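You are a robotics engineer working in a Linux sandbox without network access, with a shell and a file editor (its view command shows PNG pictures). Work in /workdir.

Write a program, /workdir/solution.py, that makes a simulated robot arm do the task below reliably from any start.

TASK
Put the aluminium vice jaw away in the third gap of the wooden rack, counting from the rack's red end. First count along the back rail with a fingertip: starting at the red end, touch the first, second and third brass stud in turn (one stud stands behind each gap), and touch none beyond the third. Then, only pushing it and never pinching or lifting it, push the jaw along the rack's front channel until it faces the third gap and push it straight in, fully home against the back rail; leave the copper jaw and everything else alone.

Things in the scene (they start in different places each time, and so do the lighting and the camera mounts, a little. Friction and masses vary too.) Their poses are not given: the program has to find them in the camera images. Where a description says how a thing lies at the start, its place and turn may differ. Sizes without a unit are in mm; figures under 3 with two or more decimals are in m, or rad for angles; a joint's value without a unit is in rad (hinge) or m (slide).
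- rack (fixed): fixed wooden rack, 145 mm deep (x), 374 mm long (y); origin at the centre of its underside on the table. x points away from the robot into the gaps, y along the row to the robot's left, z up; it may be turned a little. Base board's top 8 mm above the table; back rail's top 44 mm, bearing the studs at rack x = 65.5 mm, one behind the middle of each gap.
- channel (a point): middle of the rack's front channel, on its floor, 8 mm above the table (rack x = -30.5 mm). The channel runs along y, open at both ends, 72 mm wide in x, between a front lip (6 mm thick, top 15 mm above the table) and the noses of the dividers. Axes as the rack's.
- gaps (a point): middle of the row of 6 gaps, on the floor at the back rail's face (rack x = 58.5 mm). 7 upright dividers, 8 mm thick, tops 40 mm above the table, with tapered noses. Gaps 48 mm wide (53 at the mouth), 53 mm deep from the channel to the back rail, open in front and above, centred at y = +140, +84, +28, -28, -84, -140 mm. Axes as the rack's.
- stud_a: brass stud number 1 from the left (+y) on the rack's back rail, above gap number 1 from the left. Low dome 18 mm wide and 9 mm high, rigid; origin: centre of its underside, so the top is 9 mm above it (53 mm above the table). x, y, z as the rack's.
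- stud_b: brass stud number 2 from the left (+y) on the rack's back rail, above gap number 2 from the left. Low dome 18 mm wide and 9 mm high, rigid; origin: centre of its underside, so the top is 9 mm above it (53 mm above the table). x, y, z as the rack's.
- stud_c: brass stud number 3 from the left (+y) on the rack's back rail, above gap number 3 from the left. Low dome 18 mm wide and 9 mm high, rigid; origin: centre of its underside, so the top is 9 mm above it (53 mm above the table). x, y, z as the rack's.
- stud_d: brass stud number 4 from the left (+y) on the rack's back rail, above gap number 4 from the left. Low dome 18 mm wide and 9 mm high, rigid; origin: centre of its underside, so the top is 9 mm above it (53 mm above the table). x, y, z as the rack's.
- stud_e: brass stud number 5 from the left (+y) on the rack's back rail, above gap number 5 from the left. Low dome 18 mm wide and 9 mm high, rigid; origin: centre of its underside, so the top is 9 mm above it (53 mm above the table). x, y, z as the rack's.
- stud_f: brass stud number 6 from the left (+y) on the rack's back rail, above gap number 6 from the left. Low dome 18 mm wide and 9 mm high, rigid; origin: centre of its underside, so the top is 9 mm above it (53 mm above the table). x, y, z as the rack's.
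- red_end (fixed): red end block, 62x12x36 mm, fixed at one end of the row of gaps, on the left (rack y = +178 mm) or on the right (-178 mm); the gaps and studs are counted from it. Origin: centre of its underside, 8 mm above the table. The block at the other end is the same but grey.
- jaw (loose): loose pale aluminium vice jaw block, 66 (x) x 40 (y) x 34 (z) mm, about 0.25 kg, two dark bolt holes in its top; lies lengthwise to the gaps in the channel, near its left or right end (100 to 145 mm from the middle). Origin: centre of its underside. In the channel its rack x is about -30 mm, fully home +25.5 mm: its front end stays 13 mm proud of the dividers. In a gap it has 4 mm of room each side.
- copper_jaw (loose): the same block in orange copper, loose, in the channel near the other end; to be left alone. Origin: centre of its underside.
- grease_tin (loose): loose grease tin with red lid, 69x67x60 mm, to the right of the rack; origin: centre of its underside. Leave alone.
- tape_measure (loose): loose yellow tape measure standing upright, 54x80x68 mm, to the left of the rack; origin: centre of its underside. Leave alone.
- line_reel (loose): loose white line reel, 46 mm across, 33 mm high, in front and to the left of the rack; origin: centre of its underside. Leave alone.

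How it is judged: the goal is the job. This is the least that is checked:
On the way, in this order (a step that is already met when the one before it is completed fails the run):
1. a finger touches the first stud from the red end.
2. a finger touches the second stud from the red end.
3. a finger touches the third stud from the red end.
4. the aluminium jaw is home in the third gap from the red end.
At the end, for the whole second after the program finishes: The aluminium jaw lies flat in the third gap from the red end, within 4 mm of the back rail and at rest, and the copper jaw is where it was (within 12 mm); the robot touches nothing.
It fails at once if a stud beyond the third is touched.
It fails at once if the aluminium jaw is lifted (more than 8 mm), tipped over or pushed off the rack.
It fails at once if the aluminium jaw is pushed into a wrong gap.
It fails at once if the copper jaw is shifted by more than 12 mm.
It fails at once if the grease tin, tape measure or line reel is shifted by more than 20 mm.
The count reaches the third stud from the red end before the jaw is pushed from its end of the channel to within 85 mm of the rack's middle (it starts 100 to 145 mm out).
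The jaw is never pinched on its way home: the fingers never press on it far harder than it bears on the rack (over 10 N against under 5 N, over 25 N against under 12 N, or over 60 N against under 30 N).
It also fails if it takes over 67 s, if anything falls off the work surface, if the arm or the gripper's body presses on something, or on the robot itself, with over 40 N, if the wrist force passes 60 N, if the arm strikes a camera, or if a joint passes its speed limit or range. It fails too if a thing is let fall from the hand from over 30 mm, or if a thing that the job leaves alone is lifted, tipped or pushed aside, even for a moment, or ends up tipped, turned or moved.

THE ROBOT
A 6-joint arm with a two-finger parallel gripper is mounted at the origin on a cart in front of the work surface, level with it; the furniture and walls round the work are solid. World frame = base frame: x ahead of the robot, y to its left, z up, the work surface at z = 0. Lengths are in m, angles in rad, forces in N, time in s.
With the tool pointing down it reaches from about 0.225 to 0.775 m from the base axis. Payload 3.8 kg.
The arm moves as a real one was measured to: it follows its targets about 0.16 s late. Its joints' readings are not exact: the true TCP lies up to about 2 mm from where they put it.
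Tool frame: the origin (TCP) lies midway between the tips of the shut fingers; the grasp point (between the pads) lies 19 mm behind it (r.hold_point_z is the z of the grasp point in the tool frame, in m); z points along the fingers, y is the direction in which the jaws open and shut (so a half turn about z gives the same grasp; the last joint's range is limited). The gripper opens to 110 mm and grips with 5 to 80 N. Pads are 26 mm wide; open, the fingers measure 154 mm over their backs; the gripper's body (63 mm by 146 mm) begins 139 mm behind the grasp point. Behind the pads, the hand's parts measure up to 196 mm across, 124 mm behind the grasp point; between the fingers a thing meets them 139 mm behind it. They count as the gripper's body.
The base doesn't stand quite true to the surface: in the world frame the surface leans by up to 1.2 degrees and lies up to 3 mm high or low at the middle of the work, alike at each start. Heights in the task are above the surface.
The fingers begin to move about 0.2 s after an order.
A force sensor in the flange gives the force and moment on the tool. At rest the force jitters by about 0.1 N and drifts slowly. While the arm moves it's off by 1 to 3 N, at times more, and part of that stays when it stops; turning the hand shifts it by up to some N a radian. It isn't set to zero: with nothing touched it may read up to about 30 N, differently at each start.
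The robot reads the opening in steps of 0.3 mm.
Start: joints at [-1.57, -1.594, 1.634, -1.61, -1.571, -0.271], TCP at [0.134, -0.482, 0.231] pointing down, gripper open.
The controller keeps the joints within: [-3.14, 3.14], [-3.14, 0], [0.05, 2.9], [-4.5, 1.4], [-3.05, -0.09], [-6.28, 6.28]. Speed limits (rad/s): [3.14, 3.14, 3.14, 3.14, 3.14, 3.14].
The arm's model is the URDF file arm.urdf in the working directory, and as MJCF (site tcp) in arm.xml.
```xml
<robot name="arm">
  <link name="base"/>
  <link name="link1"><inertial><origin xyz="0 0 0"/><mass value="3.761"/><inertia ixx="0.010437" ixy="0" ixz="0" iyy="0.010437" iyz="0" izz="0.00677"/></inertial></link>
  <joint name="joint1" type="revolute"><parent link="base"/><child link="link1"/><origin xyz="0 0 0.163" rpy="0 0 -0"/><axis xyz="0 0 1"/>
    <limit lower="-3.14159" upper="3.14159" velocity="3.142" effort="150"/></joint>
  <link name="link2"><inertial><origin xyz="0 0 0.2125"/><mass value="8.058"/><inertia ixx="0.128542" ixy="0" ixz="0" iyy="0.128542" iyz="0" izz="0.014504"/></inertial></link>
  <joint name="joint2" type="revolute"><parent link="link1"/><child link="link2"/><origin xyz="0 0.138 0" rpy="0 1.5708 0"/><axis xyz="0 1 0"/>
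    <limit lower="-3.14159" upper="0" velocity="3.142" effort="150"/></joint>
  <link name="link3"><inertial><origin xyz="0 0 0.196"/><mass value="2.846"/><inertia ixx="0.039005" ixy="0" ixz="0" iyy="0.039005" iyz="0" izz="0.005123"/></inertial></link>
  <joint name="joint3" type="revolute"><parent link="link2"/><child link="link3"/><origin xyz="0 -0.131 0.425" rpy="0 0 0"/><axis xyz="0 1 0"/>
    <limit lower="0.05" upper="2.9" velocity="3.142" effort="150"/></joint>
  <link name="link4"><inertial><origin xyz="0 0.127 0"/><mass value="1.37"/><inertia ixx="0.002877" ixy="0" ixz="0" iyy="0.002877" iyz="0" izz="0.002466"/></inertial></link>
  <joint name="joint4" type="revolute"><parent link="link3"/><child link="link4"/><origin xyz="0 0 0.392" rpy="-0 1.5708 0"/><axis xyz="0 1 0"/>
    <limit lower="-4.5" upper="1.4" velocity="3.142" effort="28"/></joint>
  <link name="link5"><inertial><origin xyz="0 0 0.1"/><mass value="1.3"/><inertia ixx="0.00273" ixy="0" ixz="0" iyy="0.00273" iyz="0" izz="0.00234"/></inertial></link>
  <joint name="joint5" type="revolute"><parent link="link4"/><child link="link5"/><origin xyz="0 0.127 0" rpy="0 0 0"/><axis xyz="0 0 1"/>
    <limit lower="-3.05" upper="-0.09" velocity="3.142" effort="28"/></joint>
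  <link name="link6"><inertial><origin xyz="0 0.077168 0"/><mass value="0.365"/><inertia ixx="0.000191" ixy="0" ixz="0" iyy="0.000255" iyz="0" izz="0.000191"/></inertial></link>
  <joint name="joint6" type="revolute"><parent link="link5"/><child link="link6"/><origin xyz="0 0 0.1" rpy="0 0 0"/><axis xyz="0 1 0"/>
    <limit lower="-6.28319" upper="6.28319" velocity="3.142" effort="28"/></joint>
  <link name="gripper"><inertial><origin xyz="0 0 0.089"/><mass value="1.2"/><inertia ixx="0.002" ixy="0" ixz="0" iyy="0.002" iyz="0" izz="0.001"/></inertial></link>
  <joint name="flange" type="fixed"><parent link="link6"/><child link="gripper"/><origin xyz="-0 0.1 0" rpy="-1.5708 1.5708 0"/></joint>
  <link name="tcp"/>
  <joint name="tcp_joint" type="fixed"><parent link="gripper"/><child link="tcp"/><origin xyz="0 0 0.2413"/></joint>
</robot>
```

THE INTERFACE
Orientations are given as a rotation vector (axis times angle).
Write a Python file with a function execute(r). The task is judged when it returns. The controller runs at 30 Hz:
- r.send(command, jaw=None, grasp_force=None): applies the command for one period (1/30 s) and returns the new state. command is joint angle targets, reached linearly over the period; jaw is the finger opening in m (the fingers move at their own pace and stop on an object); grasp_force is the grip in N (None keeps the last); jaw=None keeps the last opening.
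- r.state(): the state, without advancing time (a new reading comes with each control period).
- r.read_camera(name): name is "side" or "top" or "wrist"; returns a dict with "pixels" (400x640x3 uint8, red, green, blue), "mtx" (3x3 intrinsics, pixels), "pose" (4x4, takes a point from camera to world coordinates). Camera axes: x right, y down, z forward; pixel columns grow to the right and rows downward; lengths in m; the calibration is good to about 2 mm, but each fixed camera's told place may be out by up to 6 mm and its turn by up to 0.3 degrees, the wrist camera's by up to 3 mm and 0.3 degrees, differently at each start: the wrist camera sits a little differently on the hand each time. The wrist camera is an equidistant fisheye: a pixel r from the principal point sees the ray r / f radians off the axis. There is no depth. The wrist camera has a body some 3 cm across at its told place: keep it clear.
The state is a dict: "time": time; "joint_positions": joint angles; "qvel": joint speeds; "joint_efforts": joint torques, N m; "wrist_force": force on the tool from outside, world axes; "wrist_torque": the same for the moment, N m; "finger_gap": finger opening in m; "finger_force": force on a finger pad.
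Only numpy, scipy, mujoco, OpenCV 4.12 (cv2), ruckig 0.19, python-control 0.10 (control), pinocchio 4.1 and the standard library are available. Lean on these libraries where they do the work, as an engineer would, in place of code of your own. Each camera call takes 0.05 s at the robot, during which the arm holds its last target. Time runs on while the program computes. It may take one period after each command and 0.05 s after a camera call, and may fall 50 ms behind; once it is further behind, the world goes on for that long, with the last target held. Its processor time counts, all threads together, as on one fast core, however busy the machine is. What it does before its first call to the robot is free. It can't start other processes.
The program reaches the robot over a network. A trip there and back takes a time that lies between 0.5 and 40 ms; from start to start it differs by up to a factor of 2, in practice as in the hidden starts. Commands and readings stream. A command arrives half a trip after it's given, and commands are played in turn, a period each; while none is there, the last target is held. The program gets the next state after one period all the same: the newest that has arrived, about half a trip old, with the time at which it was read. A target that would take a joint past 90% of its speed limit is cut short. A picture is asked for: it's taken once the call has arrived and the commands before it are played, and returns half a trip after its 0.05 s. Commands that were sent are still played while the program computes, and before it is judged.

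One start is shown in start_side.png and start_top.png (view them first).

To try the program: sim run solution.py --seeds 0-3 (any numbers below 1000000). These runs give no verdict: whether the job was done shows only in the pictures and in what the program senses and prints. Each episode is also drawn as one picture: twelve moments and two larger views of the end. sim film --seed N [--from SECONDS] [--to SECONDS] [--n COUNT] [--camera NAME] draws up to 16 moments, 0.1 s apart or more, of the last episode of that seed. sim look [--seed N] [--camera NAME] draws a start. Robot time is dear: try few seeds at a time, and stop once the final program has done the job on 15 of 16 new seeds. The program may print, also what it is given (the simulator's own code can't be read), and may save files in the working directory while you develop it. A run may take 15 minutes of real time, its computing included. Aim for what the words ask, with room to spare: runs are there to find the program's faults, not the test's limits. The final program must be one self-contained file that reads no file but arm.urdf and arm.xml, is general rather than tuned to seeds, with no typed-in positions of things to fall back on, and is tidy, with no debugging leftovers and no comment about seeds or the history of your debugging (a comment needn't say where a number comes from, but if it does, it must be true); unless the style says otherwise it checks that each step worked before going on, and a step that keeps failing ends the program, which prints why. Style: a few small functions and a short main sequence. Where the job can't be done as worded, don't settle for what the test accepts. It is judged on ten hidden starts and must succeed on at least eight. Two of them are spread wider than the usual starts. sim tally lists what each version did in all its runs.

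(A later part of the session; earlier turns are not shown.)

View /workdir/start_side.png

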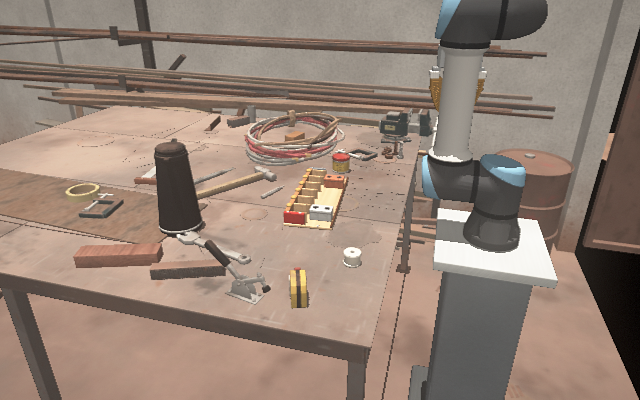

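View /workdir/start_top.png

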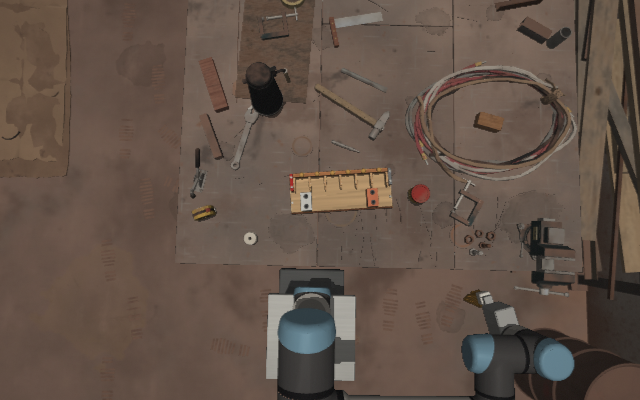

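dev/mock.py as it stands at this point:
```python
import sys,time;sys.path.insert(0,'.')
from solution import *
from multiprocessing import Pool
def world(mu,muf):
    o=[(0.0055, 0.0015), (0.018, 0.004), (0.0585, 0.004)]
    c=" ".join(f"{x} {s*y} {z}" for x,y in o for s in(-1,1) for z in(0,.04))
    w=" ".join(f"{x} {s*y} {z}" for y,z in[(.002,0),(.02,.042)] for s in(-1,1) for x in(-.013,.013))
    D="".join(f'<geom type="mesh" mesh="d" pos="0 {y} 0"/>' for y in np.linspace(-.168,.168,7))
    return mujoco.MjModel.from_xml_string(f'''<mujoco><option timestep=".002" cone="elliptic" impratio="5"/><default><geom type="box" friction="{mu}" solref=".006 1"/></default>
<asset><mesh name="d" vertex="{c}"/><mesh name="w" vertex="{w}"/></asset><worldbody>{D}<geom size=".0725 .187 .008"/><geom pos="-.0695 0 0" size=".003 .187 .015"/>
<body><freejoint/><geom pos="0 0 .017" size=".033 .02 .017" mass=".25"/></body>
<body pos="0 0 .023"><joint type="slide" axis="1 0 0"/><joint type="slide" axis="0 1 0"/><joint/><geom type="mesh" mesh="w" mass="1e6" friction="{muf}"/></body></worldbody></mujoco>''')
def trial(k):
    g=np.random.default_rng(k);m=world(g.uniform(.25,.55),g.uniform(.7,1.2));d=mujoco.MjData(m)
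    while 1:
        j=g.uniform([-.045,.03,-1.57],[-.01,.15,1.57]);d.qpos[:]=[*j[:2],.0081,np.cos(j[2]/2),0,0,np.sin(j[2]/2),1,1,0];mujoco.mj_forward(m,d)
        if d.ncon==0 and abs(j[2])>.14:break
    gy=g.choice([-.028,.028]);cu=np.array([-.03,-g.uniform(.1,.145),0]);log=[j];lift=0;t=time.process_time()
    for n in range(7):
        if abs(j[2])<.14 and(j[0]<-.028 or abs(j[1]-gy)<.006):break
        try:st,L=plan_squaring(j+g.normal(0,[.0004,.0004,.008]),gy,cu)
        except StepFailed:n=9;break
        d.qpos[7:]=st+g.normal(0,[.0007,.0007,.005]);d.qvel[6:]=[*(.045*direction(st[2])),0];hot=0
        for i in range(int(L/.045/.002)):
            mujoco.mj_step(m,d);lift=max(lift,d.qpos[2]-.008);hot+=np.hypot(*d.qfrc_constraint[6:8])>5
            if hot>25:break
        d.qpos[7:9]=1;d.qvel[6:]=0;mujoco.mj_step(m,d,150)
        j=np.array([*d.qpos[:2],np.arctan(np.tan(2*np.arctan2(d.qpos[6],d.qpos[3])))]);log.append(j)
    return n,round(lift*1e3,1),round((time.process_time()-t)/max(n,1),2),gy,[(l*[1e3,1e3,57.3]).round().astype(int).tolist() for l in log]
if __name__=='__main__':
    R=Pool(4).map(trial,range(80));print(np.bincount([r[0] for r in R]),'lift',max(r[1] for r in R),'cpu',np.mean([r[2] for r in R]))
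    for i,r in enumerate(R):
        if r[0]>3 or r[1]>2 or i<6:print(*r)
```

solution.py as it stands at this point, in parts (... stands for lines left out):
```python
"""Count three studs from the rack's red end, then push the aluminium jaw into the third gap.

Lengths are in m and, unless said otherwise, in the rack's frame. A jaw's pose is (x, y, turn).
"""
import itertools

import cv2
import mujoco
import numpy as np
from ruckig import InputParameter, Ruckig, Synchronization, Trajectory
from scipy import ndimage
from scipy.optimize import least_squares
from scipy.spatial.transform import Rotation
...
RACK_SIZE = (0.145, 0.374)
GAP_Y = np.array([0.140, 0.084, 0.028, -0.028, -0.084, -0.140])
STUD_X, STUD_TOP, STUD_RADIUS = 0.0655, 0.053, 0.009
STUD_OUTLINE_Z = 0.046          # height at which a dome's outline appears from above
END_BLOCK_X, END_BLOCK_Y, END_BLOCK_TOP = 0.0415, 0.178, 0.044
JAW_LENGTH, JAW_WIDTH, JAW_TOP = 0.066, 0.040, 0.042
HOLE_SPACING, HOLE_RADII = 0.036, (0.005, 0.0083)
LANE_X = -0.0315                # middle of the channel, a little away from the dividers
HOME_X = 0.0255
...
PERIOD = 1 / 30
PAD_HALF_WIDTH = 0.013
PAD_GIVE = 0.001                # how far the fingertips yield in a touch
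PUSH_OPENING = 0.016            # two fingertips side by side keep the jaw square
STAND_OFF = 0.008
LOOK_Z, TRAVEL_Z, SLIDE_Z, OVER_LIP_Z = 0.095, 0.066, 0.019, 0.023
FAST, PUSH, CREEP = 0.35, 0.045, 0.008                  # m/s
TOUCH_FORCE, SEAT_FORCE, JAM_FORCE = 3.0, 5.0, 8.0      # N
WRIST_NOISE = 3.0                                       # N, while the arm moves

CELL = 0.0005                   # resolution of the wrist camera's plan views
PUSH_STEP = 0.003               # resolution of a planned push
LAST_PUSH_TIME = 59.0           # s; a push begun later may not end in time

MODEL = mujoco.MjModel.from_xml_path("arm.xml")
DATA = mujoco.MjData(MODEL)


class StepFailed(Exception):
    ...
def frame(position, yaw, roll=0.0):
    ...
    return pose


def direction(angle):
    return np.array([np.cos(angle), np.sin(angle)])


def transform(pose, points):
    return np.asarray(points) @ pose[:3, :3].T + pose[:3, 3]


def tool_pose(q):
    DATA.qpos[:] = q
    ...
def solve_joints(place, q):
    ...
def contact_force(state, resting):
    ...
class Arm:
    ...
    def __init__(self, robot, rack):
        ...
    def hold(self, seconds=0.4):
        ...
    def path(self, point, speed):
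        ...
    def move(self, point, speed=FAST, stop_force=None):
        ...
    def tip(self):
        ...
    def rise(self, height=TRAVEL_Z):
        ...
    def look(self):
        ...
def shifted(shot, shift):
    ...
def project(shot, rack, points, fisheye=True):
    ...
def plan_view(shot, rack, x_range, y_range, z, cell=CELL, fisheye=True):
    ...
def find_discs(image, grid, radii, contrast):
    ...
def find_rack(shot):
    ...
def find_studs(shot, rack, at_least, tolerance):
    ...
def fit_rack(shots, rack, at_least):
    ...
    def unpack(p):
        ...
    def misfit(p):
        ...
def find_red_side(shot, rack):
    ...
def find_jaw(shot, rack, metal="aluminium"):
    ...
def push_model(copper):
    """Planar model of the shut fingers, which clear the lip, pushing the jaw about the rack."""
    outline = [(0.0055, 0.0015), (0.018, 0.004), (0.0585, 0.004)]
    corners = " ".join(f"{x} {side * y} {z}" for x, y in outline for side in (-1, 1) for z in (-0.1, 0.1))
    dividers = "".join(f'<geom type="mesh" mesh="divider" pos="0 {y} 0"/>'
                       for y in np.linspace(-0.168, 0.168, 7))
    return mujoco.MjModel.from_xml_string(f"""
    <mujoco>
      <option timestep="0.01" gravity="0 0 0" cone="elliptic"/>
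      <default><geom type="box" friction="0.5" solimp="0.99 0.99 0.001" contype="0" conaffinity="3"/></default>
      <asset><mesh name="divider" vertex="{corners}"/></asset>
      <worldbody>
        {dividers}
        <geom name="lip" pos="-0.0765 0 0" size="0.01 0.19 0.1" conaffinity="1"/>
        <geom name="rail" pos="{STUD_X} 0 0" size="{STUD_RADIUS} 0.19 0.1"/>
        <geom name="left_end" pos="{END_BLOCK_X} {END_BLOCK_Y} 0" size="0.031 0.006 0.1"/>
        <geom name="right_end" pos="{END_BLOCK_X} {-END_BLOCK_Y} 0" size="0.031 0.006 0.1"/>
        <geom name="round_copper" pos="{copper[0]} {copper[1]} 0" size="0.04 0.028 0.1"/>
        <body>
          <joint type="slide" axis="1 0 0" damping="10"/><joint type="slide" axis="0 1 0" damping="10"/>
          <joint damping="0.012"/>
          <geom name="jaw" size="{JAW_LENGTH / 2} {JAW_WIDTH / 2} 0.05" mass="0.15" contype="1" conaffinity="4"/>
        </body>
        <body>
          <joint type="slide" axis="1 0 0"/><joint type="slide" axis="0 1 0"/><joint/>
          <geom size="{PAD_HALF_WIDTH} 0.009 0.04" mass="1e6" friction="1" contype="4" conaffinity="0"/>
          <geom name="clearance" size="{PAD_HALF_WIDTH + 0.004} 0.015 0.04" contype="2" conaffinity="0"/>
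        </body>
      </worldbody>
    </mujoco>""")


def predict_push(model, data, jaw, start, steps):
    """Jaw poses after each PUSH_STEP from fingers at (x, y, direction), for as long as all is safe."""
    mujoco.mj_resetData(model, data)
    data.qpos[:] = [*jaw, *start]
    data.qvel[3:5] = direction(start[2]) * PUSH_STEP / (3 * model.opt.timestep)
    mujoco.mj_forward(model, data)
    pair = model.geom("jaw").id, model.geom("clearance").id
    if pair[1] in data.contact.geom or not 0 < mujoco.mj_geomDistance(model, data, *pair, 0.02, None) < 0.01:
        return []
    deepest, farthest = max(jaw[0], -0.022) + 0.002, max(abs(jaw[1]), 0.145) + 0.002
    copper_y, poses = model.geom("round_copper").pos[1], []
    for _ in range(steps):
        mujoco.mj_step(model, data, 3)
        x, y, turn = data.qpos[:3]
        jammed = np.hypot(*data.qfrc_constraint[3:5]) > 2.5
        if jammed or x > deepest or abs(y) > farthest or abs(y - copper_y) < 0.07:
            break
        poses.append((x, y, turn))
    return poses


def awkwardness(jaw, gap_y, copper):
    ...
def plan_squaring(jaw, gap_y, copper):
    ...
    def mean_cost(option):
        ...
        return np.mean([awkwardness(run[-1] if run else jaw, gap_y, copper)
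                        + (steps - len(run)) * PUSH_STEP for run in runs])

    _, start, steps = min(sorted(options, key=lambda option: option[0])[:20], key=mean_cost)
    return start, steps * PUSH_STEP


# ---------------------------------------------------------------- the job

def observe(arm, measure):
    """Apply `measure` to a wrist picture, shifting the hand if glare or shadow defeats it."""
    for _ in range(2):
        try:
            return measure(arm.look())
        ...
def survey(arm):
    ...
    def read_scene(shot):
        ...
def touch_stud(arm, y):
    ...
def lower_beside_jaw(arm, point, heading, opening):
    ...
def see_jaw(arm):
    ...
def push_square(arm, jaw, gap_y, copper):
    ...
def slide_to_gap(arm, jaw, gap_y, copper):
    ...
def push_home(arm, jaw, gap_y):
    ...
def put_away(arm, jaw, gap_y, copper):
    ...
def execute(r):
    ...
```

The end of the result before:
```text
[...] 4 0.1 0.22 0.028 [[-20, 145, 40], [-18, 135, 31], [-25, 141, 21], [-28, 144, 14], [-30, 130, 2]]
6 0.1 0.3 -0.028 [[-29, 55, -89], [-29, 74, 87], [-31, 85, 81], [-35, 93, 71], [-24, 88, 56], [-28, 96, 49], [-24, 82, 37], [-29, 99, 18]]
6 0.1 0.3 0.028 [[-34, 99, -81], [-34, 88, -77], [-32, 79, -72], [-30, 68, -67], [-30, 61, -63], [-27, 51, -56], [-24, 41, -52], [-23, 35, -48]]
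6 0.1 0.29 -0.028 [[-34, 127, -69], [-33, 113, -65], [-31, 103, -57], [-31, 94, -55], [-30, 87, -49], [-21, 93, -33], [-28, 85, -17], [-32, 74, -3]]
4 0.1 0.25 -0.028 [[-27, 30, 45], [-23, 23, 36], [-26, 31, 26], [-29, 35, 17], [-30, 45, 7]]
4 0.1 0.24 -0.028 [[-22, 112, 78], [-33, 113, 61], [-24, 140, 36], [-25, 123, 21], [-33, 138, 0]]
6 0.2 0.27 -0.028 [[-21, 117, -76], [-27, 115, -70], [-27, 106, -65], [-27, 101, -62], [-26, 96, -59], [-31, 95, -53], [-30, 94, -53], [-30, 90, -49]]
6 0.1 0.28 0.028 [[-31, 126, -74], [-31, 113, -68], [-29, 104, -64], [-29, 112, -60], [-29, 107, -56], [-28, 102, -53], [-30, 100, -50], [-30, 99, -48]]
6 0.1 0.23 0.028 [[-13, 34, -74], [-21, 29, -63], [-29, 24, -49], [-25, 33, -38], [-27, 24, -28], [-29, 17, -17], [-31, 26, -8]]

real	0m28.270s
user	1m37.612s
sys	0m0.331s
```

```bash
cd /workdir; python - <<'E'
s=open('solution.py').read()
a=s.index("def predict_push(");b=s.index("# ---------------------------------------------------------------- the job")
s=s[:a]+'''def push_path(jaw, shape):
    """Fingertip (x, y, heading), a PUSH_STEP apart, along a curved push that starts beside the jaw."""
    bearing, distance, heading, aim, early_bend, late_bend = shape
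    course = bearing + np.interp(np.linspace(0, 1, PUSH_STEPS), [0, 0.4, 1], np.cumsum([aim, early_bend, late_bend]))
    points = np.cumsum([jaw[:2] - distance * direction(bearing), *(PUSH_STEP * direction(course).T)], axis=0)
    return np.c_[points, np.full(len(points), half_turn(heading))]


def predict_push(model, data, jaw, path, gap_y):
    """How awkwardly the jaw lies after each step of a push, for as long as the push is safe."""
    mujoco.mj_resetData(model, data)
    data.qpos[:] = [*jaw, *path[0]]
    mujoco.mj_kinematics(model, data)
    if mujoco.mj_geomDistance(model, data, model.geom("jaw").id, model.geom("clearance").id, 0.01, None) <= 0:
        return []
    copper_y, costs = model.geom("round_copper").pos[1], []
    for velocity in np.diff(path, axis=0) / (3 * model.opt.timestep):
        data.qvel[3:] = velocity
        mujoco.mj_step(model, data, 3)
        x, y, turn = data.qpos[:3].tolist()
        at_gap = abs(y - gap_y) < 0.02
        if (math.hypot(*data.qfrc_constraint[3:5]) > FM            # jammed, or fingers near the rack
                or (x > max(jaw[0] + 0.002, -0.018) and not at_gap)
                or abs(y) > max(abs(jaw[1]) + 0.002, 0.15) or abs(y - copper_y) < 0.07):
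            break
        costs.append(0.04 * abs(half_turn(turn)) + WX * min(abs(x - LANE_X), abs(y - gap_y))
                     + 0.3 * max(0.0, math.copysign(1, copper_y) * (y - gap_y)))
    return costs


def plan_squaring(jaw, gap_y, copper):
    """Evolve the push that leaves the jaw most nearly square, even if the fingers are a little off."""
    model = push_model(copper)
    data, rng = mujoco.MjData(model), np.random.default_rng(0)
    low, high = np.array([[-np.pi, 0.035, -np.pi / 2, -1.2, -1.5, -2], [np.pi, 0.06, np.pi / 2, 1.2, 1.5, 2]])

    def rate(shape, errors):
        path = push_path(jaw, shape)
        runs = [predict_push(model, data, jaw, path + error, gap_y) for error in errors]
        costs = [np.inf] + [sum(step) + 1e-4 * n for n, step in enumerate(zip(*runs))]
        return min(costs), shape, path[:np.argmin(costs) + 1]

    def best(shapes, errors, count):
        return sorted((rate(shape, errors) for shape in shapes), key=lambda option: option[0])[:count]

    errors = [[*(0.0012 * direction(angle)), 0.0] for angle in np.radians([0, 120, 240])]
    shapes = [shape for _, shape, _ in best(rng.uniform(low, high, (N0, 6)), [0.0], 20)]
    for spread in SP:
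        variants = np.repeat(shapes, N1 // len(shapes), axis=0)
        options = best([*shapes, *rng.normal(variants, spread * (high - low))], errors, 5)
        shapes = [shape for _, shape, _ in options]
    if np.isinf(options[0][0]):
        raise StepFailed("there is no room to push the jaw square")
    return options[0][2]


'''+s[b:]
s=s.replace("import itertools\n","import itertools\nimport math\n").replace("PUSH_STEP = 0.003               # resolution of a planned push","PUSH_STEP, PUSH_STEPS = 0.003, 36   # resolution and greatest length of a planned push")
s=s.replace("def transform(",'def half_turn(angle):\n    """The same line\'s angle, within a quarter turn of zero."""\n    return (angle + np.pi / 2) % np.pi - np.pi / 2\n\n\ndef transform(')
open('solution.py','w').write(s)
m=open('dev/mock.py').read()
m=m.replace("from solution import *","import solution;exec(sys.argv[1],solution.__dict__)\nfrom solution import *")
m=m.replace("st,L=plan","P=plan").replace("d.qpos[7:]=st+","d.qpos[7:]=P[0]+").replace("d.qvel[6:]=[*(.045*direction(st[2])),0];","")
m=m.replace("for i in range(int(L/.045/.002)):\n            ","for v in np.repeat(np.diff(P,axis=0)/.066,33,axis=0):\n            d.qvel[6:]=v;").replace("if r[0]>3 or r[1]>2 or i<6:print(*r)","if len(sys.argv)>2 and(r[0]>3 or r[1]>2 or i<6):print(*r)").replace("range(80)","range(48)")
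open('dev/mock.py','w').write(m)
E
for p in "FM=3;WX=.3" "FM=5;WX=.3" "FM=5;WX=.1" "FM=8;WX=.2"; do echo $p; python dev/mock.py "$p;N0=2000;N1=80;SP=(.05,.04,.025)"; done;  python dev/mock.py "FM=5;WX=.2;N0=2000;N1=80;SP=(.05,.04,.025)" v
```

```text
FM=3;WX=.3
[ 0  4  7  6  3  3 25] lift 1.1 cpu 0.7297916666666667
FM=5;WX=.3
[ 0  5  4  7  3  2 27] lift 0.8 cpu 0.7245833333333334
FM=5;WX=.1
[ 0  5  5  5  7  3 23] lift 0.9 cpu 0.7089583333333334
FM=8;WX=.2
[ 0  3  6  7  3  6 23] lift 0.6 cpu 0.7520833333333333
[ 0  4  6  8  7  3 20] lift 1.0 cpu 0.7416666666666666
6 0.1 0.65 0.028 [[-26, 142, 57], [-29, 144, 42], [-28, 144, 41], [-28, 143, 41], [-28, 145, 23], [-29, 137, 15], [-32, 148, -1]]
4 0.1 0.7 0.028 [[-26, 33, 46], [-28, 35, 28], [-29, 39, 20], [-30, 42, 13], [-32, 55, 0]]
4 0.1 0.77 0.028 [[-20, 53, -80], [-23, 36, -55], [-28, 29, -29], [-30, 25, -9], [-31, 33, 1]]
2 0.1 0.77 -0.028 [[-17, 100, -73], [-28, 94, -35], [-32, 81, -4]]
6 0.2 0.79 0.028 [[-32, 126, -59], [-31, 118, -56], [-32, 116, -58], [-31, 112, -55], [-30, 108, -52], [-31, 105, -53], [-30, 104, -52], [-30, 100, -49]]
6 1.0 0.85 -0.028 [[-27, 64, -80], [-28, 56, -76], [-27, 48, -68], [-31, 44, -60], [-32, 43, -58], [-32, 43, -56], [-32, 40, -58], [-32, 39, -59]]
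6 0.2 0.83 -0.028 [[-32, 75, 88], [-26, 87, 84], [-24, 108, 70], [-25, 119, 63], [-31, 122, 53], [-29, 129, 47], [-29, 128, 43], [-29, 129, 43]]
5 0.1 0.7 -0.028 [[-17, 86, -35], [-19, 82, -30], [-22, 77, -24], [-25, 73, -18], [-26, 68, -14], [-30, 61, -8]]
6 0.1 0.79 -0.028 [[-34, 125, 67], [-26, 123, 55], [-29, 124, 48], [-28, 125, 40], [-28, 126, 32], [-28, 127, 24], [-30, 128, 13], [-32, 138, 4]]
5 0.1 0.7 0.028 [[-24, 123, 39], [-27, 125, 33], [-28, 127, 27], [-29, 128, 20], [-29, 129, 15], [-30, 138, 3]]
6 0.2 0.69 -0.028 [[-30, 145, 59], [-26, 139, 50], [-29, 142, 43], [-29, 141, 41], [-28, 142, 41], [-28, 142, 41], [-28, 142, 40], [-28, 147, 25]]
6 0.1 0.81 -0.028 [[-13, 148, -38], [-16, 145, -34], [-18, 143, -30], [-21, 140, -25], [-22, 138, -22], [-23, 134, -18], [-26, 126, -9], [-29, 121, -3]]
5 0.1 0.68 -0.028 [[-29, 147, 51], [-25, 139, 37], [-28, 141, 29], [-29, 143, 19], [-30, 136, 14], [-31, 130, 7]]
4 0.1 0.68 -0.028 [[-19, 32, -44], [-21, 25, -36], [-25, 20, -27], [-25, 15, -22], [-31, 4, -5]]
6 0.1 0.74 0.028 [[-35, 40, 85], [-31, 49, 81], [-25, 70, 69], [-31, 76, 55], [-22, 65, 34], [-25, 72, 23], [-31, 86, 1]]
6 0.1 0.66 0.028 [[-34, 140, 77], [-31, 141, 73], [-17, 142, 50], [-28, 150, 25], [-29, 139, 17], [-31, 131, 10], [-32, 140, 3]]
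4 0.1 0.69 0.028 [[-21, 149, -52], [-28, 144, -39], [-28, 143, -26], [-30, 136, -14], [-31, 125, 0]]
6 0.1 0.77 -0.028 [[-17, 31, -54], [-21, 26, -46], [-22, 26, -45], [-25, 20, -39], [-28, 18, -26], [-30, 8, -14], [-32, 1, -4]]
6 0.1 0.88 0.028 [[-18, 34, -81], [-16, 32, -75], [-21, 29, -67], [-17, 27, -62], [-17, 27, -62], [-15, 27, -56], [-19, 26, -51], [-22, 24, -45]]
6 0.1 0.7 0.028 [[-31, 39, 79], [-27, 60, 58], [-28, 62, 40], [-28, 66, 31], [-28, 70, 23], [-29, 85, 12], [-31, 94, 2]]
4 0.1 0.67 -0.028 [[-17, 136, 72], [-28, 145, 34], [-28, 145, 34], [-21, 128, 12], [-30, 142, 1]]
6 0.1 0.72 0.028 [[-12, 144, -73], [-12, 144, -73], [-12, 144, -73], [-16, 140, -64], [-19, 137, -57], [-19, 137, -57], [-27, 128, -44], [-28, 127, -41]]
6 0.2 0.82 -0.028 [[-29, 148, -78], [-30, 138, -74], [-30, 126, -68], [-29, 115, -61], [-29, 112, -58], [-28, 107, -54], [-30, 100, -49], [-29, 95, -42]]
4 0.1 0.68 -0.028 [[-20, 106, 78], [-23, 128, 62], [-27, 131, 54], [-28, 141, 34], [-32, 152, 5]]
6 0.2 0.83 0.028 [[-24, 118, -70], [-25, 111, -65], [-26, 108, -63], [-26, 100, -60], [-30, 96, -52], [-30, 92, -50], [-30, 86, -49], [-30, 84, -51]]
6 0.1 0.89 0.028 [[-24, 147, 77], [-27, 142, 81], [-29, 138, 85], [-31, 134, 87], [-33, 125, 86], [-35, 114, -89], [-36, 109, -86], [-37, 104, -83]]
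6 0.4 0.82 -0.028 [[-30, 84, 82], [-29, 106, 63], [-28, 113, 56], [-27, 118, 52], [-29, 121, 44], [-28, 120, 41], [-28, 123, 33], [-30, 131, 12]]
4 0.2 0.64 0.028 [[-31, 146, -61], [-32, 144, -58], [-28, 134, -41], [-31, 121, -10], [-30, 139, 0]]
6 0.1 0.82 -0.028 [[-15, 106, -82], [-16, 104, -80], [-20, 101, -75], [-25, 97, -68], [-25, 97, -67], [-29, 93, -61], [-31, 92, -56], [-28, 87, -51]]
6 0.3 0.77 0.028 [[-35, 105, 78], [-32, 112, 75], [-31, 121, 67], [-30, 127, 62], [-32, 128, 57], [-27, 126, 50], [-29, 127, 46], [-29, 127, 45]]
6 0.2 0.78 -0.028 [[-29, 42, 84], [-26, 51, 78], [-26, 62, 70], [-27, 72, 63], [-31, 78, 55], [-31, 77, 53], [-30, 84, 49], [-30, 86, 50]]
```

```bash
cd /workdir; cat > dev/dbg.py <<'E'
import sys;sys.path.insert(0,'.')
import solution;exec("FM=5;WX=.2;N0=2000;N1=80;SP=(.05,.04,.025)",solution.__dict__)
from solution import *
import matplotlib;matplotlib.use('Agg');import matplotlib.pyplot as P
np.set_printoptions(precision=1,suppress=True,linewidth=200)
def box(a,p,sx,sy,c):
    v=np.array([[1,1],[1,-1],[-1,-1],[-1,1],[1,1]])*[sx,sy]@np.array([direction(p[2]),direction(p[2]+np.pi/2)])+p[:2];a.plot(-v[:,1],v[:,0],c,lw=.7)
f,A=P.subplots(3,2,figsize=(14,11));cu=np.array([-.03,-.12,0])
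for a,j in zip(A.flat,[[-32,126,-59],[-32,43,-58],[-17,86,-35],[-24,123,39],[-28,142,41],[-27,64,-80]]):
    j=np.array(j)/[1e3,1e3,57.3];p=plan_squaring(j,.028,cu);m=push_model(cu);d=mujoco.MjData(m);d.qpos[:]=[*j,*p[0]];F=[]
    for y in np.linspace(-.056,.168,5):box(a,np.array([.032,y,0]),.0265,.004,'k')
    a.axhline(-.0665);box(a,j,.033,.02,'b');box(a,p[0],.013,.009,'b');a.plot(-p[:,1],p[:,0]);a.set_aspect(1)
    for v in np.diff(p,axis=0)/.03:
        d.qvel[3:]=v;mujoco.mj_step(m,d,3);F.append(np.hypot(*d.qfrc_constraint[3:5]))
    box(a,d.qpos[:3],.033,.02,'r');box(a,d.qpos[3:],.013,.009,'r');print(d.qpos[:3]*[1e3,1e3,57.3],np.array(F))
P.tight_layout();P.savefig('m.png')
E
python dev/dbg.py
```

View /workdir/m.png

```text
[-19.9  86.1  -4.6] [0.  0.  0.  0.  0.  1.3 0.9 0.8 0.7 0.8 0.7 0.6 0.6 0.6 0.5 0.  0.5 0.5 0.5 0.5 0.5 0.5 0.5 0.  0.5 0.5 0.4 0.5 0.5 0.4 0.5 0.5 0. ]
[-29.4  33.2 -12.7] [  0.    0.    0.  117.6   0.9   0.5   0.    0.5   9.4   0.7   3.9   0.7   2.2   0.    0.    0.    0.    0.    0. ]
[-33.3  67.    0.4] [0.  0.  0.  0.  1.  0.  3.1 0.9 2.5 0.6 0.6 0.5 0.5 0.6 0.  0.5 0.5 0.5 0.5 0.5]
[-32.  137.2  -1.2] [ 0.   0.   0.   0.   0.   0.9  0.8 44.1  0.9  0.7  1.   0.   0.8  1.4  0.6  0.9  0.  13.9  0.   0.   0.8]
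[-31.8 147.4   5.3] [  0.    0.    0.    0.  149.1   1.1   0.    0.6   2.9   0.6   1.6   0.    0.5   0.    0.    0.3   0. ]
[-20.3  26.4 -25.3] [0.  0.  0.  0.  1.2 0.9 0.7 0.7 0.6 0.6 0.5 0.6 0.5 0.  0.5 0.  0.5 0.5 0.5 0.  0.5 0.5 0.  0.  0.5 0.5 0.5 0.5 0.5 0.5 0.5 0.6 0.5]
```

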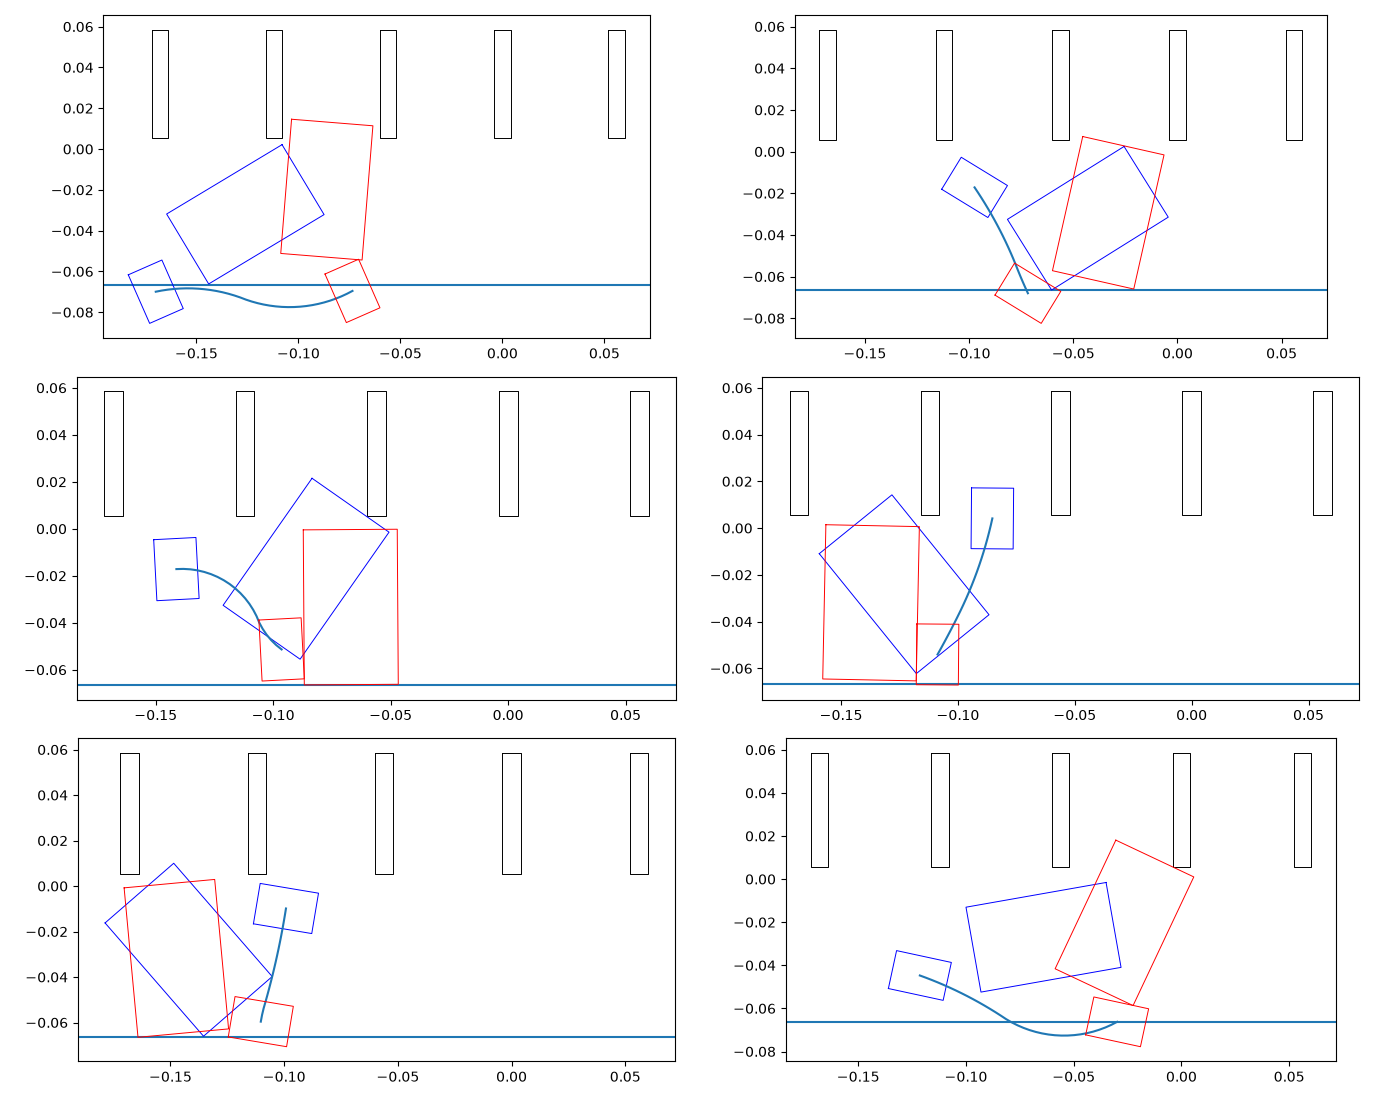

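```bash
cd /workdir; sed -i 's/mass="1e6"/mass="1e4"/; s/cone="elliptic"/cone="elliptic" tolerance="1e-13"/' solution.py dev/mock.py; python dev/dbg.py; B="N0=2000;N1=80;SP=(.05,.04,.025)"; python dev/mock.py "FM=4;WX=.2;$B"
sed -i 's/mass="1e4" friction="1"/mass="1e4" friction="{MU}" priority="1"/; s/damping="0.012"/damping="{DR}"/' solution.py
for p in "MU=.6;DR=.012" "MU=.3;DR=.012" "MU=1;DR=.02" "MU=.6;DR=.02"; do echo $p; python dev/mock.py "FM=4;WX=.2;$p;$B"; done
```

```text
[-18.8  91.9  -5.8] [0.  0.  0.  0.  0.  0.8 0.6 0.5 0.5 0.6 0.5 0.8 0.5 0.5 0.5 0.5 0.  0.6 0.5 0.5 0.5 0.5 0.5 0.5 0.4 0.5 0.5 0.5 0.5 0.5]
[-23.9  19.4 -19.2] [0.  0.  0.  0.  0.  0.  0.  0.6 0.  0.5 0.5 0.5 0.9 0.  0.5 0.5 0.4 0.5 0.5 0.5 0.5 0.5 0.5 0.5 0.5 0.5 0.4]
[-31.9  68.9   0.4] [0.  0.  0.  0.9 0.7 0.  0.7 1.8 0.6 0.5 0.5 0.  0.5 0.5 0.  0.5 0.5 0.5]
[-32.9 145.1   0.4] [ 0.   0.   0.   0.   0.   0.   1.   0.9  0.7  0.6  0.6  1.   0.7  0.8  0.   0.7  0.6  0.   1.2  1.   0.  17.7]
[-30.  142.   12.1] [0.  0.  0.  0.  0.5 0.7 0.  0.6 0.6 0.5 0.8 0.  0.6 0.  0.  0.4 0. ]
[-23.7  23.  -21.5] [0.  0.  0.  0.  1.1 0.8 0.7 0.7 0.8 0.6 0.6 0.  0.6 0.5 0.4 0.  0.5 0.5 0.5 0.5 0.5 0.5 0.5 0.5 0.5 0.5 0.5 0.5 0.5 0.5 0.5 0.5]
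[ 0  5  4  8  3  8 20] lift 0.7 cpu 0.8466666666666667
MU=.6;DR=.012
[ 0  4  8  4  4  1 27] lift 0.2 cpu 0.9237500000000001
MU=.3;DR=.012
[ 0  4  5  6  6  2 25] lift 0.2 cpu 0.9879166666666667
MU=1;DR=.02
[ 0  4  8  3  7  2 24] lift 0.8 cpu 0.863125
MU=.6;DR=.02
[ 0  3  5  5  4  9 22] lift 0.6 cpu 0.9097916666666667
```

```bash
cd /workdir; cat > dev/dbg2.py <<'E'
import sys;sys.path.insert(0,'dev');sys.argv=['',"FM=4;WX=.2;MU=1;DR=.012;N0=2000;N1=80;SP=(.05,.04,.025)"]
from mock import *
np.set_printoptions(precision=1,suppress=True,linewidth=200)
cu=np.array([-.03,-.12,0])
for j in [[-17,86,-35],[-27,64,-80]]:
    j=np.array(j)/[1e3,1e3,57.3];P=plan_squaring(j,.028,cu);m2=push_model(cu);d2=mujoco.MjData(m2);d2.qpos[:]=[*j,*P[0]]
    m=world(.35,1);d=mujoco.MjData(m);d.qpos[:]=[*j[:2],.0081,np.cos(j[2]/2),0,0,np.sin(j[2]/2),*P[0]]
    for v in np.diff(P,axis=0):
        d2.qvel[3:]=v/.03;mujoco.mj_step(m2,d2,3);d.qvel[6:]=v/.066;F=[]
        for i in range(33):mujoco.mj_step(m,d);F.append(np.hypot(*d.qfrc_constraint[6:8]))
        print(d2.qpos[:3]*[1e3,1e3,57.3],d.qpos[:3]*1e3,round(114.6*np.arctan2(d.qpos[6],d.qpos[3])),d.qpos[7:9]*1e3,np.mean(F).round(1),np.mean(np.array(F)>0).round(2))
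E
python dev/dbg2.py
```

```text
[-17.  86. -35.] [-17.  86.   8.] -35 [-21.9 143.7] 0.0 0.0
[-17.  86. -35.] [-17.  86.   8.] -35 [-24.  141.5] 0.0 0.0
[-17.  86. -35.] [-17.  86.   8.] -35 [-26.  139.3] 0.0 0.0
[-17.  86. -35.] [-17.  86.   8.] -35 [-28.  137.1] 0.0 0.0
[-17.  86. -35.] [-17.  86.   8.] -35 [-30.  134.9] 0.0 0.0
[-17.  86. -35.] [-17.1  85.8   8. ] -35 [-32.  132.6] 0.4 0.12
[-17.2  85.1 -34. ] [-17.5  84.1   8. ] -32 [-33.9 130.3] 1.7 0.76
[-17.9  83.  -31.6] [-18.5  82.3   8. ] -30 [-35.9 128. ] 2.8 0.85
[-19.1  81.2 -29.1] [-19.6  80.6   8. ] -28 [-37.8 125.7] 1.7 0.61
[-20.5  79.4 -26.3] [-20.8  79.    8. ] -26 [-39.7 123.4] 2.6 0.64
[-21.3  78.4 -25.1] [-21.9  77.2   8. ] -24 [-41.5 121. ] 1.8 0.64
[-22.4  76.3 -22. ] [-22.9  75.5   7.9] -22 [-43.4 118.6] 2.9 0.7
[-23.3  74.9 -20. ] [-23.8  73.8   8. ] -19 [-45.2 116.3] 1.9 0.64
[-24.3  73.  -17.2] [-24.7  72.    8. ] -17 [-47.  113.9] 2.6 0.82
[-24.9  71.6 -15.3] [-25.4  70.3   8. ] -15 [-48.8 111.4] 1.7 0.64
[-25.7  69.9 -12.8] [-26.2  68.6   8. ] -13 [-50.7 109.1] 1.5 0.61
[-26.7  68.3 -10.3] [-27.   67.1   8. ] -11 [-52.7 106.9] 1.3 0.64
[-27.6  67.2  -8.3] [-27.9  65.7   8. ] -8 [-54.8 104.8] 1.7 0.55
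[-28.5  66.1  -6.1] [-28.7  64.5   8. ] -6 [-57.  102.8] 1.4 0.55
[-29.8  64.9  -3.4] [-29.5  63.3   8. ] -4 [-59.4 100.9] 1.3 0.52
[-30.9  64.   -1.4] [-30.2  62.3   8. ] -2 [-61.8  99.1] 1.5 0.45
[-31.8  63.    0.7] [-31.   61.5   8. ] -1 [-64.3  97.5] 1.0 0.45
[-27.  64. -80.] [-27.  64.   8.] -80 [-47.  117.9] 0.0 0.0
[-27.  64. -80.] [-27.  64.   8.] -80 [-47.5 114.9] 0.0 0.0
[-27.  64. -80.] [-27.  64.   8.] -80 [-48.  111.9] 0.0 0.0
[-27.  64. -80.] [-26.9  63.    8. ] -79 [-48.7 109. ] 0.7 0.24
[-26.5  61.8 -78.6] [-26.6  60.5   8. ] -78 [-49.4 106.1] 1.3 0.52
[-26.2  59.2 -76.6] [-26.4  58.1   8. ] -77 [-50.3 103.2] 1.3 0.48
[-26.   56.8 -74.6] [-26.3  55.8   8. ] -76 [-51.2 100.4] 1.4 0.45
[-26.   54.7 -72.6] [-26.1  53.6   8. ] -74 [-52.3  97.6] 1.3 0.52
[-25.9  53.1 -71.1] [-26.1  51.6   8. ] -73 [-53.4  94.8] 1.2 0.48
[-25.9  51.1 -68.9] [-26.   49.6   8. ] -71 [-54.7  92.1] 1.3 0.52
[-26.1  49.3 -66.6] [-26.1  47.8   8. ] -69 [-56.   89.4] 1.3 0.45
[-26.4  47.8 -64.7] [-26.1  46.1   8. ] -68 [-57.4  86.7] 1.3 0.48
[-26.6  46.5 -62.6] [-26.2  44.5   8. ] -66 [-58.9  84.2] 1.3 0.39
[-27.   45.  -60.2] [-26.3  43.2   8. ] -64 [-60.5  81.6] 1.0 0.58
[-27.3  43.9 -58.5] [-26.5  41.9   8. ] -63 [-62.2  79.1] 1.1 0.42
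[-27.6  42.8 -56.8] [-26.5  40.7   8. ] -61 [-63.8  76.6] 1.1 0.42
[-27.8  41.6 -54.8] [-26.5  39.4   8. ] -60 [-65.2  73.9] 1.7 0.52
[-28.1  40.3 -52.3] [-26.4  38.1   8. ] -58 [-66.4  71.2] 1.4 0.42
[-28.2  39.2 -50.7] [-26.4  37.1   8. ] -57 [-67.5  68.4] 0.9 0.36
[-28.3  37.9 -48.3] [-26.4  37.1   8. ] -57 [-68.5  65.6] 0.0 0.0
[-28.4  36.5 -45.8] [-26.4  37.1   8. ] -57 [-69.3  62.7] 0.0 0.0
[-28.4  35.4 -44.2] [-26.3  37.    8. ] -57 [-69.9  59.7] 0.3 0.06
[-28.3  34.1 -41.7] [-26.   36.5   8. ] -56 [-70.3  56.8] 0.9 0.18
[-28.2  32.6 -39.2] [-25.5  35.9   8. ] -56 [-70.6  53.8] 1.1 0.24
[-28.   31.2 -36.8] [-24.9  35.    8. ] -55 [-70.8  50.8] 1.3 0.33
[-27.8  30.2 -35.1] [-24.2  34.1   8. ] -54 [-70.7  47.8] 1.1 0.39
[-27.2  28.9 -32.7] [-23.3  33.    8. ] -53 [-70.5  44.8] 1.6 0.45
[-26.5  27.6 -30.3] [-22.3  31.8   8. ] -52 [-70.1  41.8] 1.4 0.48
[-26.   26.7 -28.7] [-21.2  30.4   8. ] -50 [-69.6  38.9] 1.6 0.48
[-25.3  25.5 -26.3] [-20.1  29.2   8. ] -49 [-68.9  35.9] 1.4 0.45
[-24.5  24.2 -23.9] [-18.7  27.8   8. ] -48 [-68.   33.1] 1.8 0.48
[-23.7  23.  -21.5] [-17.3  26.3   8. ] -47 [-67.   30.2] 2.2 0.48
```

```bash
cd /workdir; python - <<'E'
m=open('dev/mock.py').read()
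m=m.replace("hot+=np.hypot(*d.qfrc_constraint[6:8])>5","hot+=.03*(np.hypot(*d.qfrc_constraint[6:8])-hot)").replace("hot>25","hot>8")
open('dev/mock.py','w').write(m)
s=open('solution.py').read()
s=s.replace("0.0012 * direction(angle)","ER * direction(angle)").replace("[0, 120, 240]","[45, 135, 225, 315]")
open('solution.py','w').write(s)
E
B="N0=2000;N1=80;SP=(.05,.04,.025)"
for p in "MU=1;DR=.012;ER=.0012" "MU=1;DR=.012;ER=.003" "MU=.7;DR=.012;ER=.002" "MU=.7;DR=.016;ER=.002" "MU=.7;DR=.016;ER=.003" "MU=.5;DR=.016;ER=.002" "MU=.7;DR=.02;ER=.002"; do echo $p; python dev/mock.py "FM=4;WX=.2;$p;$B"; done;  python dev/mock.py "FM=4;WX=.2;MU=.7;DR=.016;ER=.002;$B" v
```

```text
MU=1;DR=.012;ER=.0012
[ 0 11 15  9  6  1  6] lift 1.5 cpu 0.9708333333333333
MU=1;DR=.012;ER=.003
[ 0 13 18  9  3  3  2] lift 1.6 cpu 0.9881250000000001
MU=.7;DR=.012;ER=.002
[ 0 11 16  9  6  3  3] lift 0.6 cpu 1.0247916666666668
MU=.7;DR=.016;ER=.002
[ 0 12 14 14  5  3] lift 1.2 cpu 1.0070833333333333
MU=.7;DR=.016;ER=.003
[ 0 14 12 15  4  2  1] lift 2.6 cpu 1.0475
MU=.5;DR=.016;ER=.002
[ 0  9 19 12  2  4  2] lift 3.1 cpu 1.0735416666666666
MU=.7;DR=.02;ER=.002
[ 0  9 12 15  6  3  3] lift 1.5 cpu 1.0160416666666665
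[ 0 12 14 14  5  3] lift 1.2 cpu 1.0322916666666666
3 0.1 0.85 0.028 [[-26, 142, 57], [-26, 142, 57], [-19, 125, 36], [-33, 144, 1]]
2 0.1 1.11 0.028 [[-26, 33, 46], [-18, 27, 28], [-32, 51, -3]]
3 0.1 1.0 0.028 [[-20, 53, -80], [-19, 33, -56], [-28, 30, -23], [-33, 22, -1]]
3 0.1 1.03 -0.028 [[-17, 100, -73], [-28, 67, -31], [-28, 64, -26], [-31, 119, 0]]
2 0.1 1.09 0.028 [[-32, 126, -59], [-20, 82, -25], [-30, 62, 5]]
5 0.1 0.91 -0.028 [[-27, 64, -80], [-24, 33, -53], [-24, 33, -53], [-29, 29, -43], [-29, 29, -42], [-30, -3, -1]]
5 0.1 0.88 -0.028 [[-24, 33, -63], [-24, 33, -63], [-29, 17, -42], [-24, 42, -17], [-28, 31, 1], [-30, 38, -1]]
4 0.1 1.04 -0.028 [[-17, 31, -54], [-17, 31, -54], [-17, 31, -54], [-28, 21, -37], [-30, -16, 4]]
4 0.3 1.04 0.028 [[-18, 34, -81], [-12, 30, -66], [-29, 31, -42], [-11, 38, -16], [10, 26, 0]]
4 0.1 0.95 0.028 [[-12, 144, -73], [-23, 141, -71], [-31, 132, -55], [-20, 136, -30], [-32, 104, 1]]
4 0.1 1.09 -0.028 [[-29, 148, -78], [-18, 87, -32], [-17, 84, -30], [-21, 79, -24], [-32, 53, 4]]
4 0.1 1.12 0.028 [[-24, 147, 77], [-30, 111, -76], [-27, 73, -48], [-24, 72, -26], [-31, 32, 3]]
5 0.1 1.0 -0.028 [[-30, 84, 82], [-21, 115, 50], [-21, 115, 50], [-21, 115, 50], [-21, 115, 50], [-32, 148, 3]]
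```

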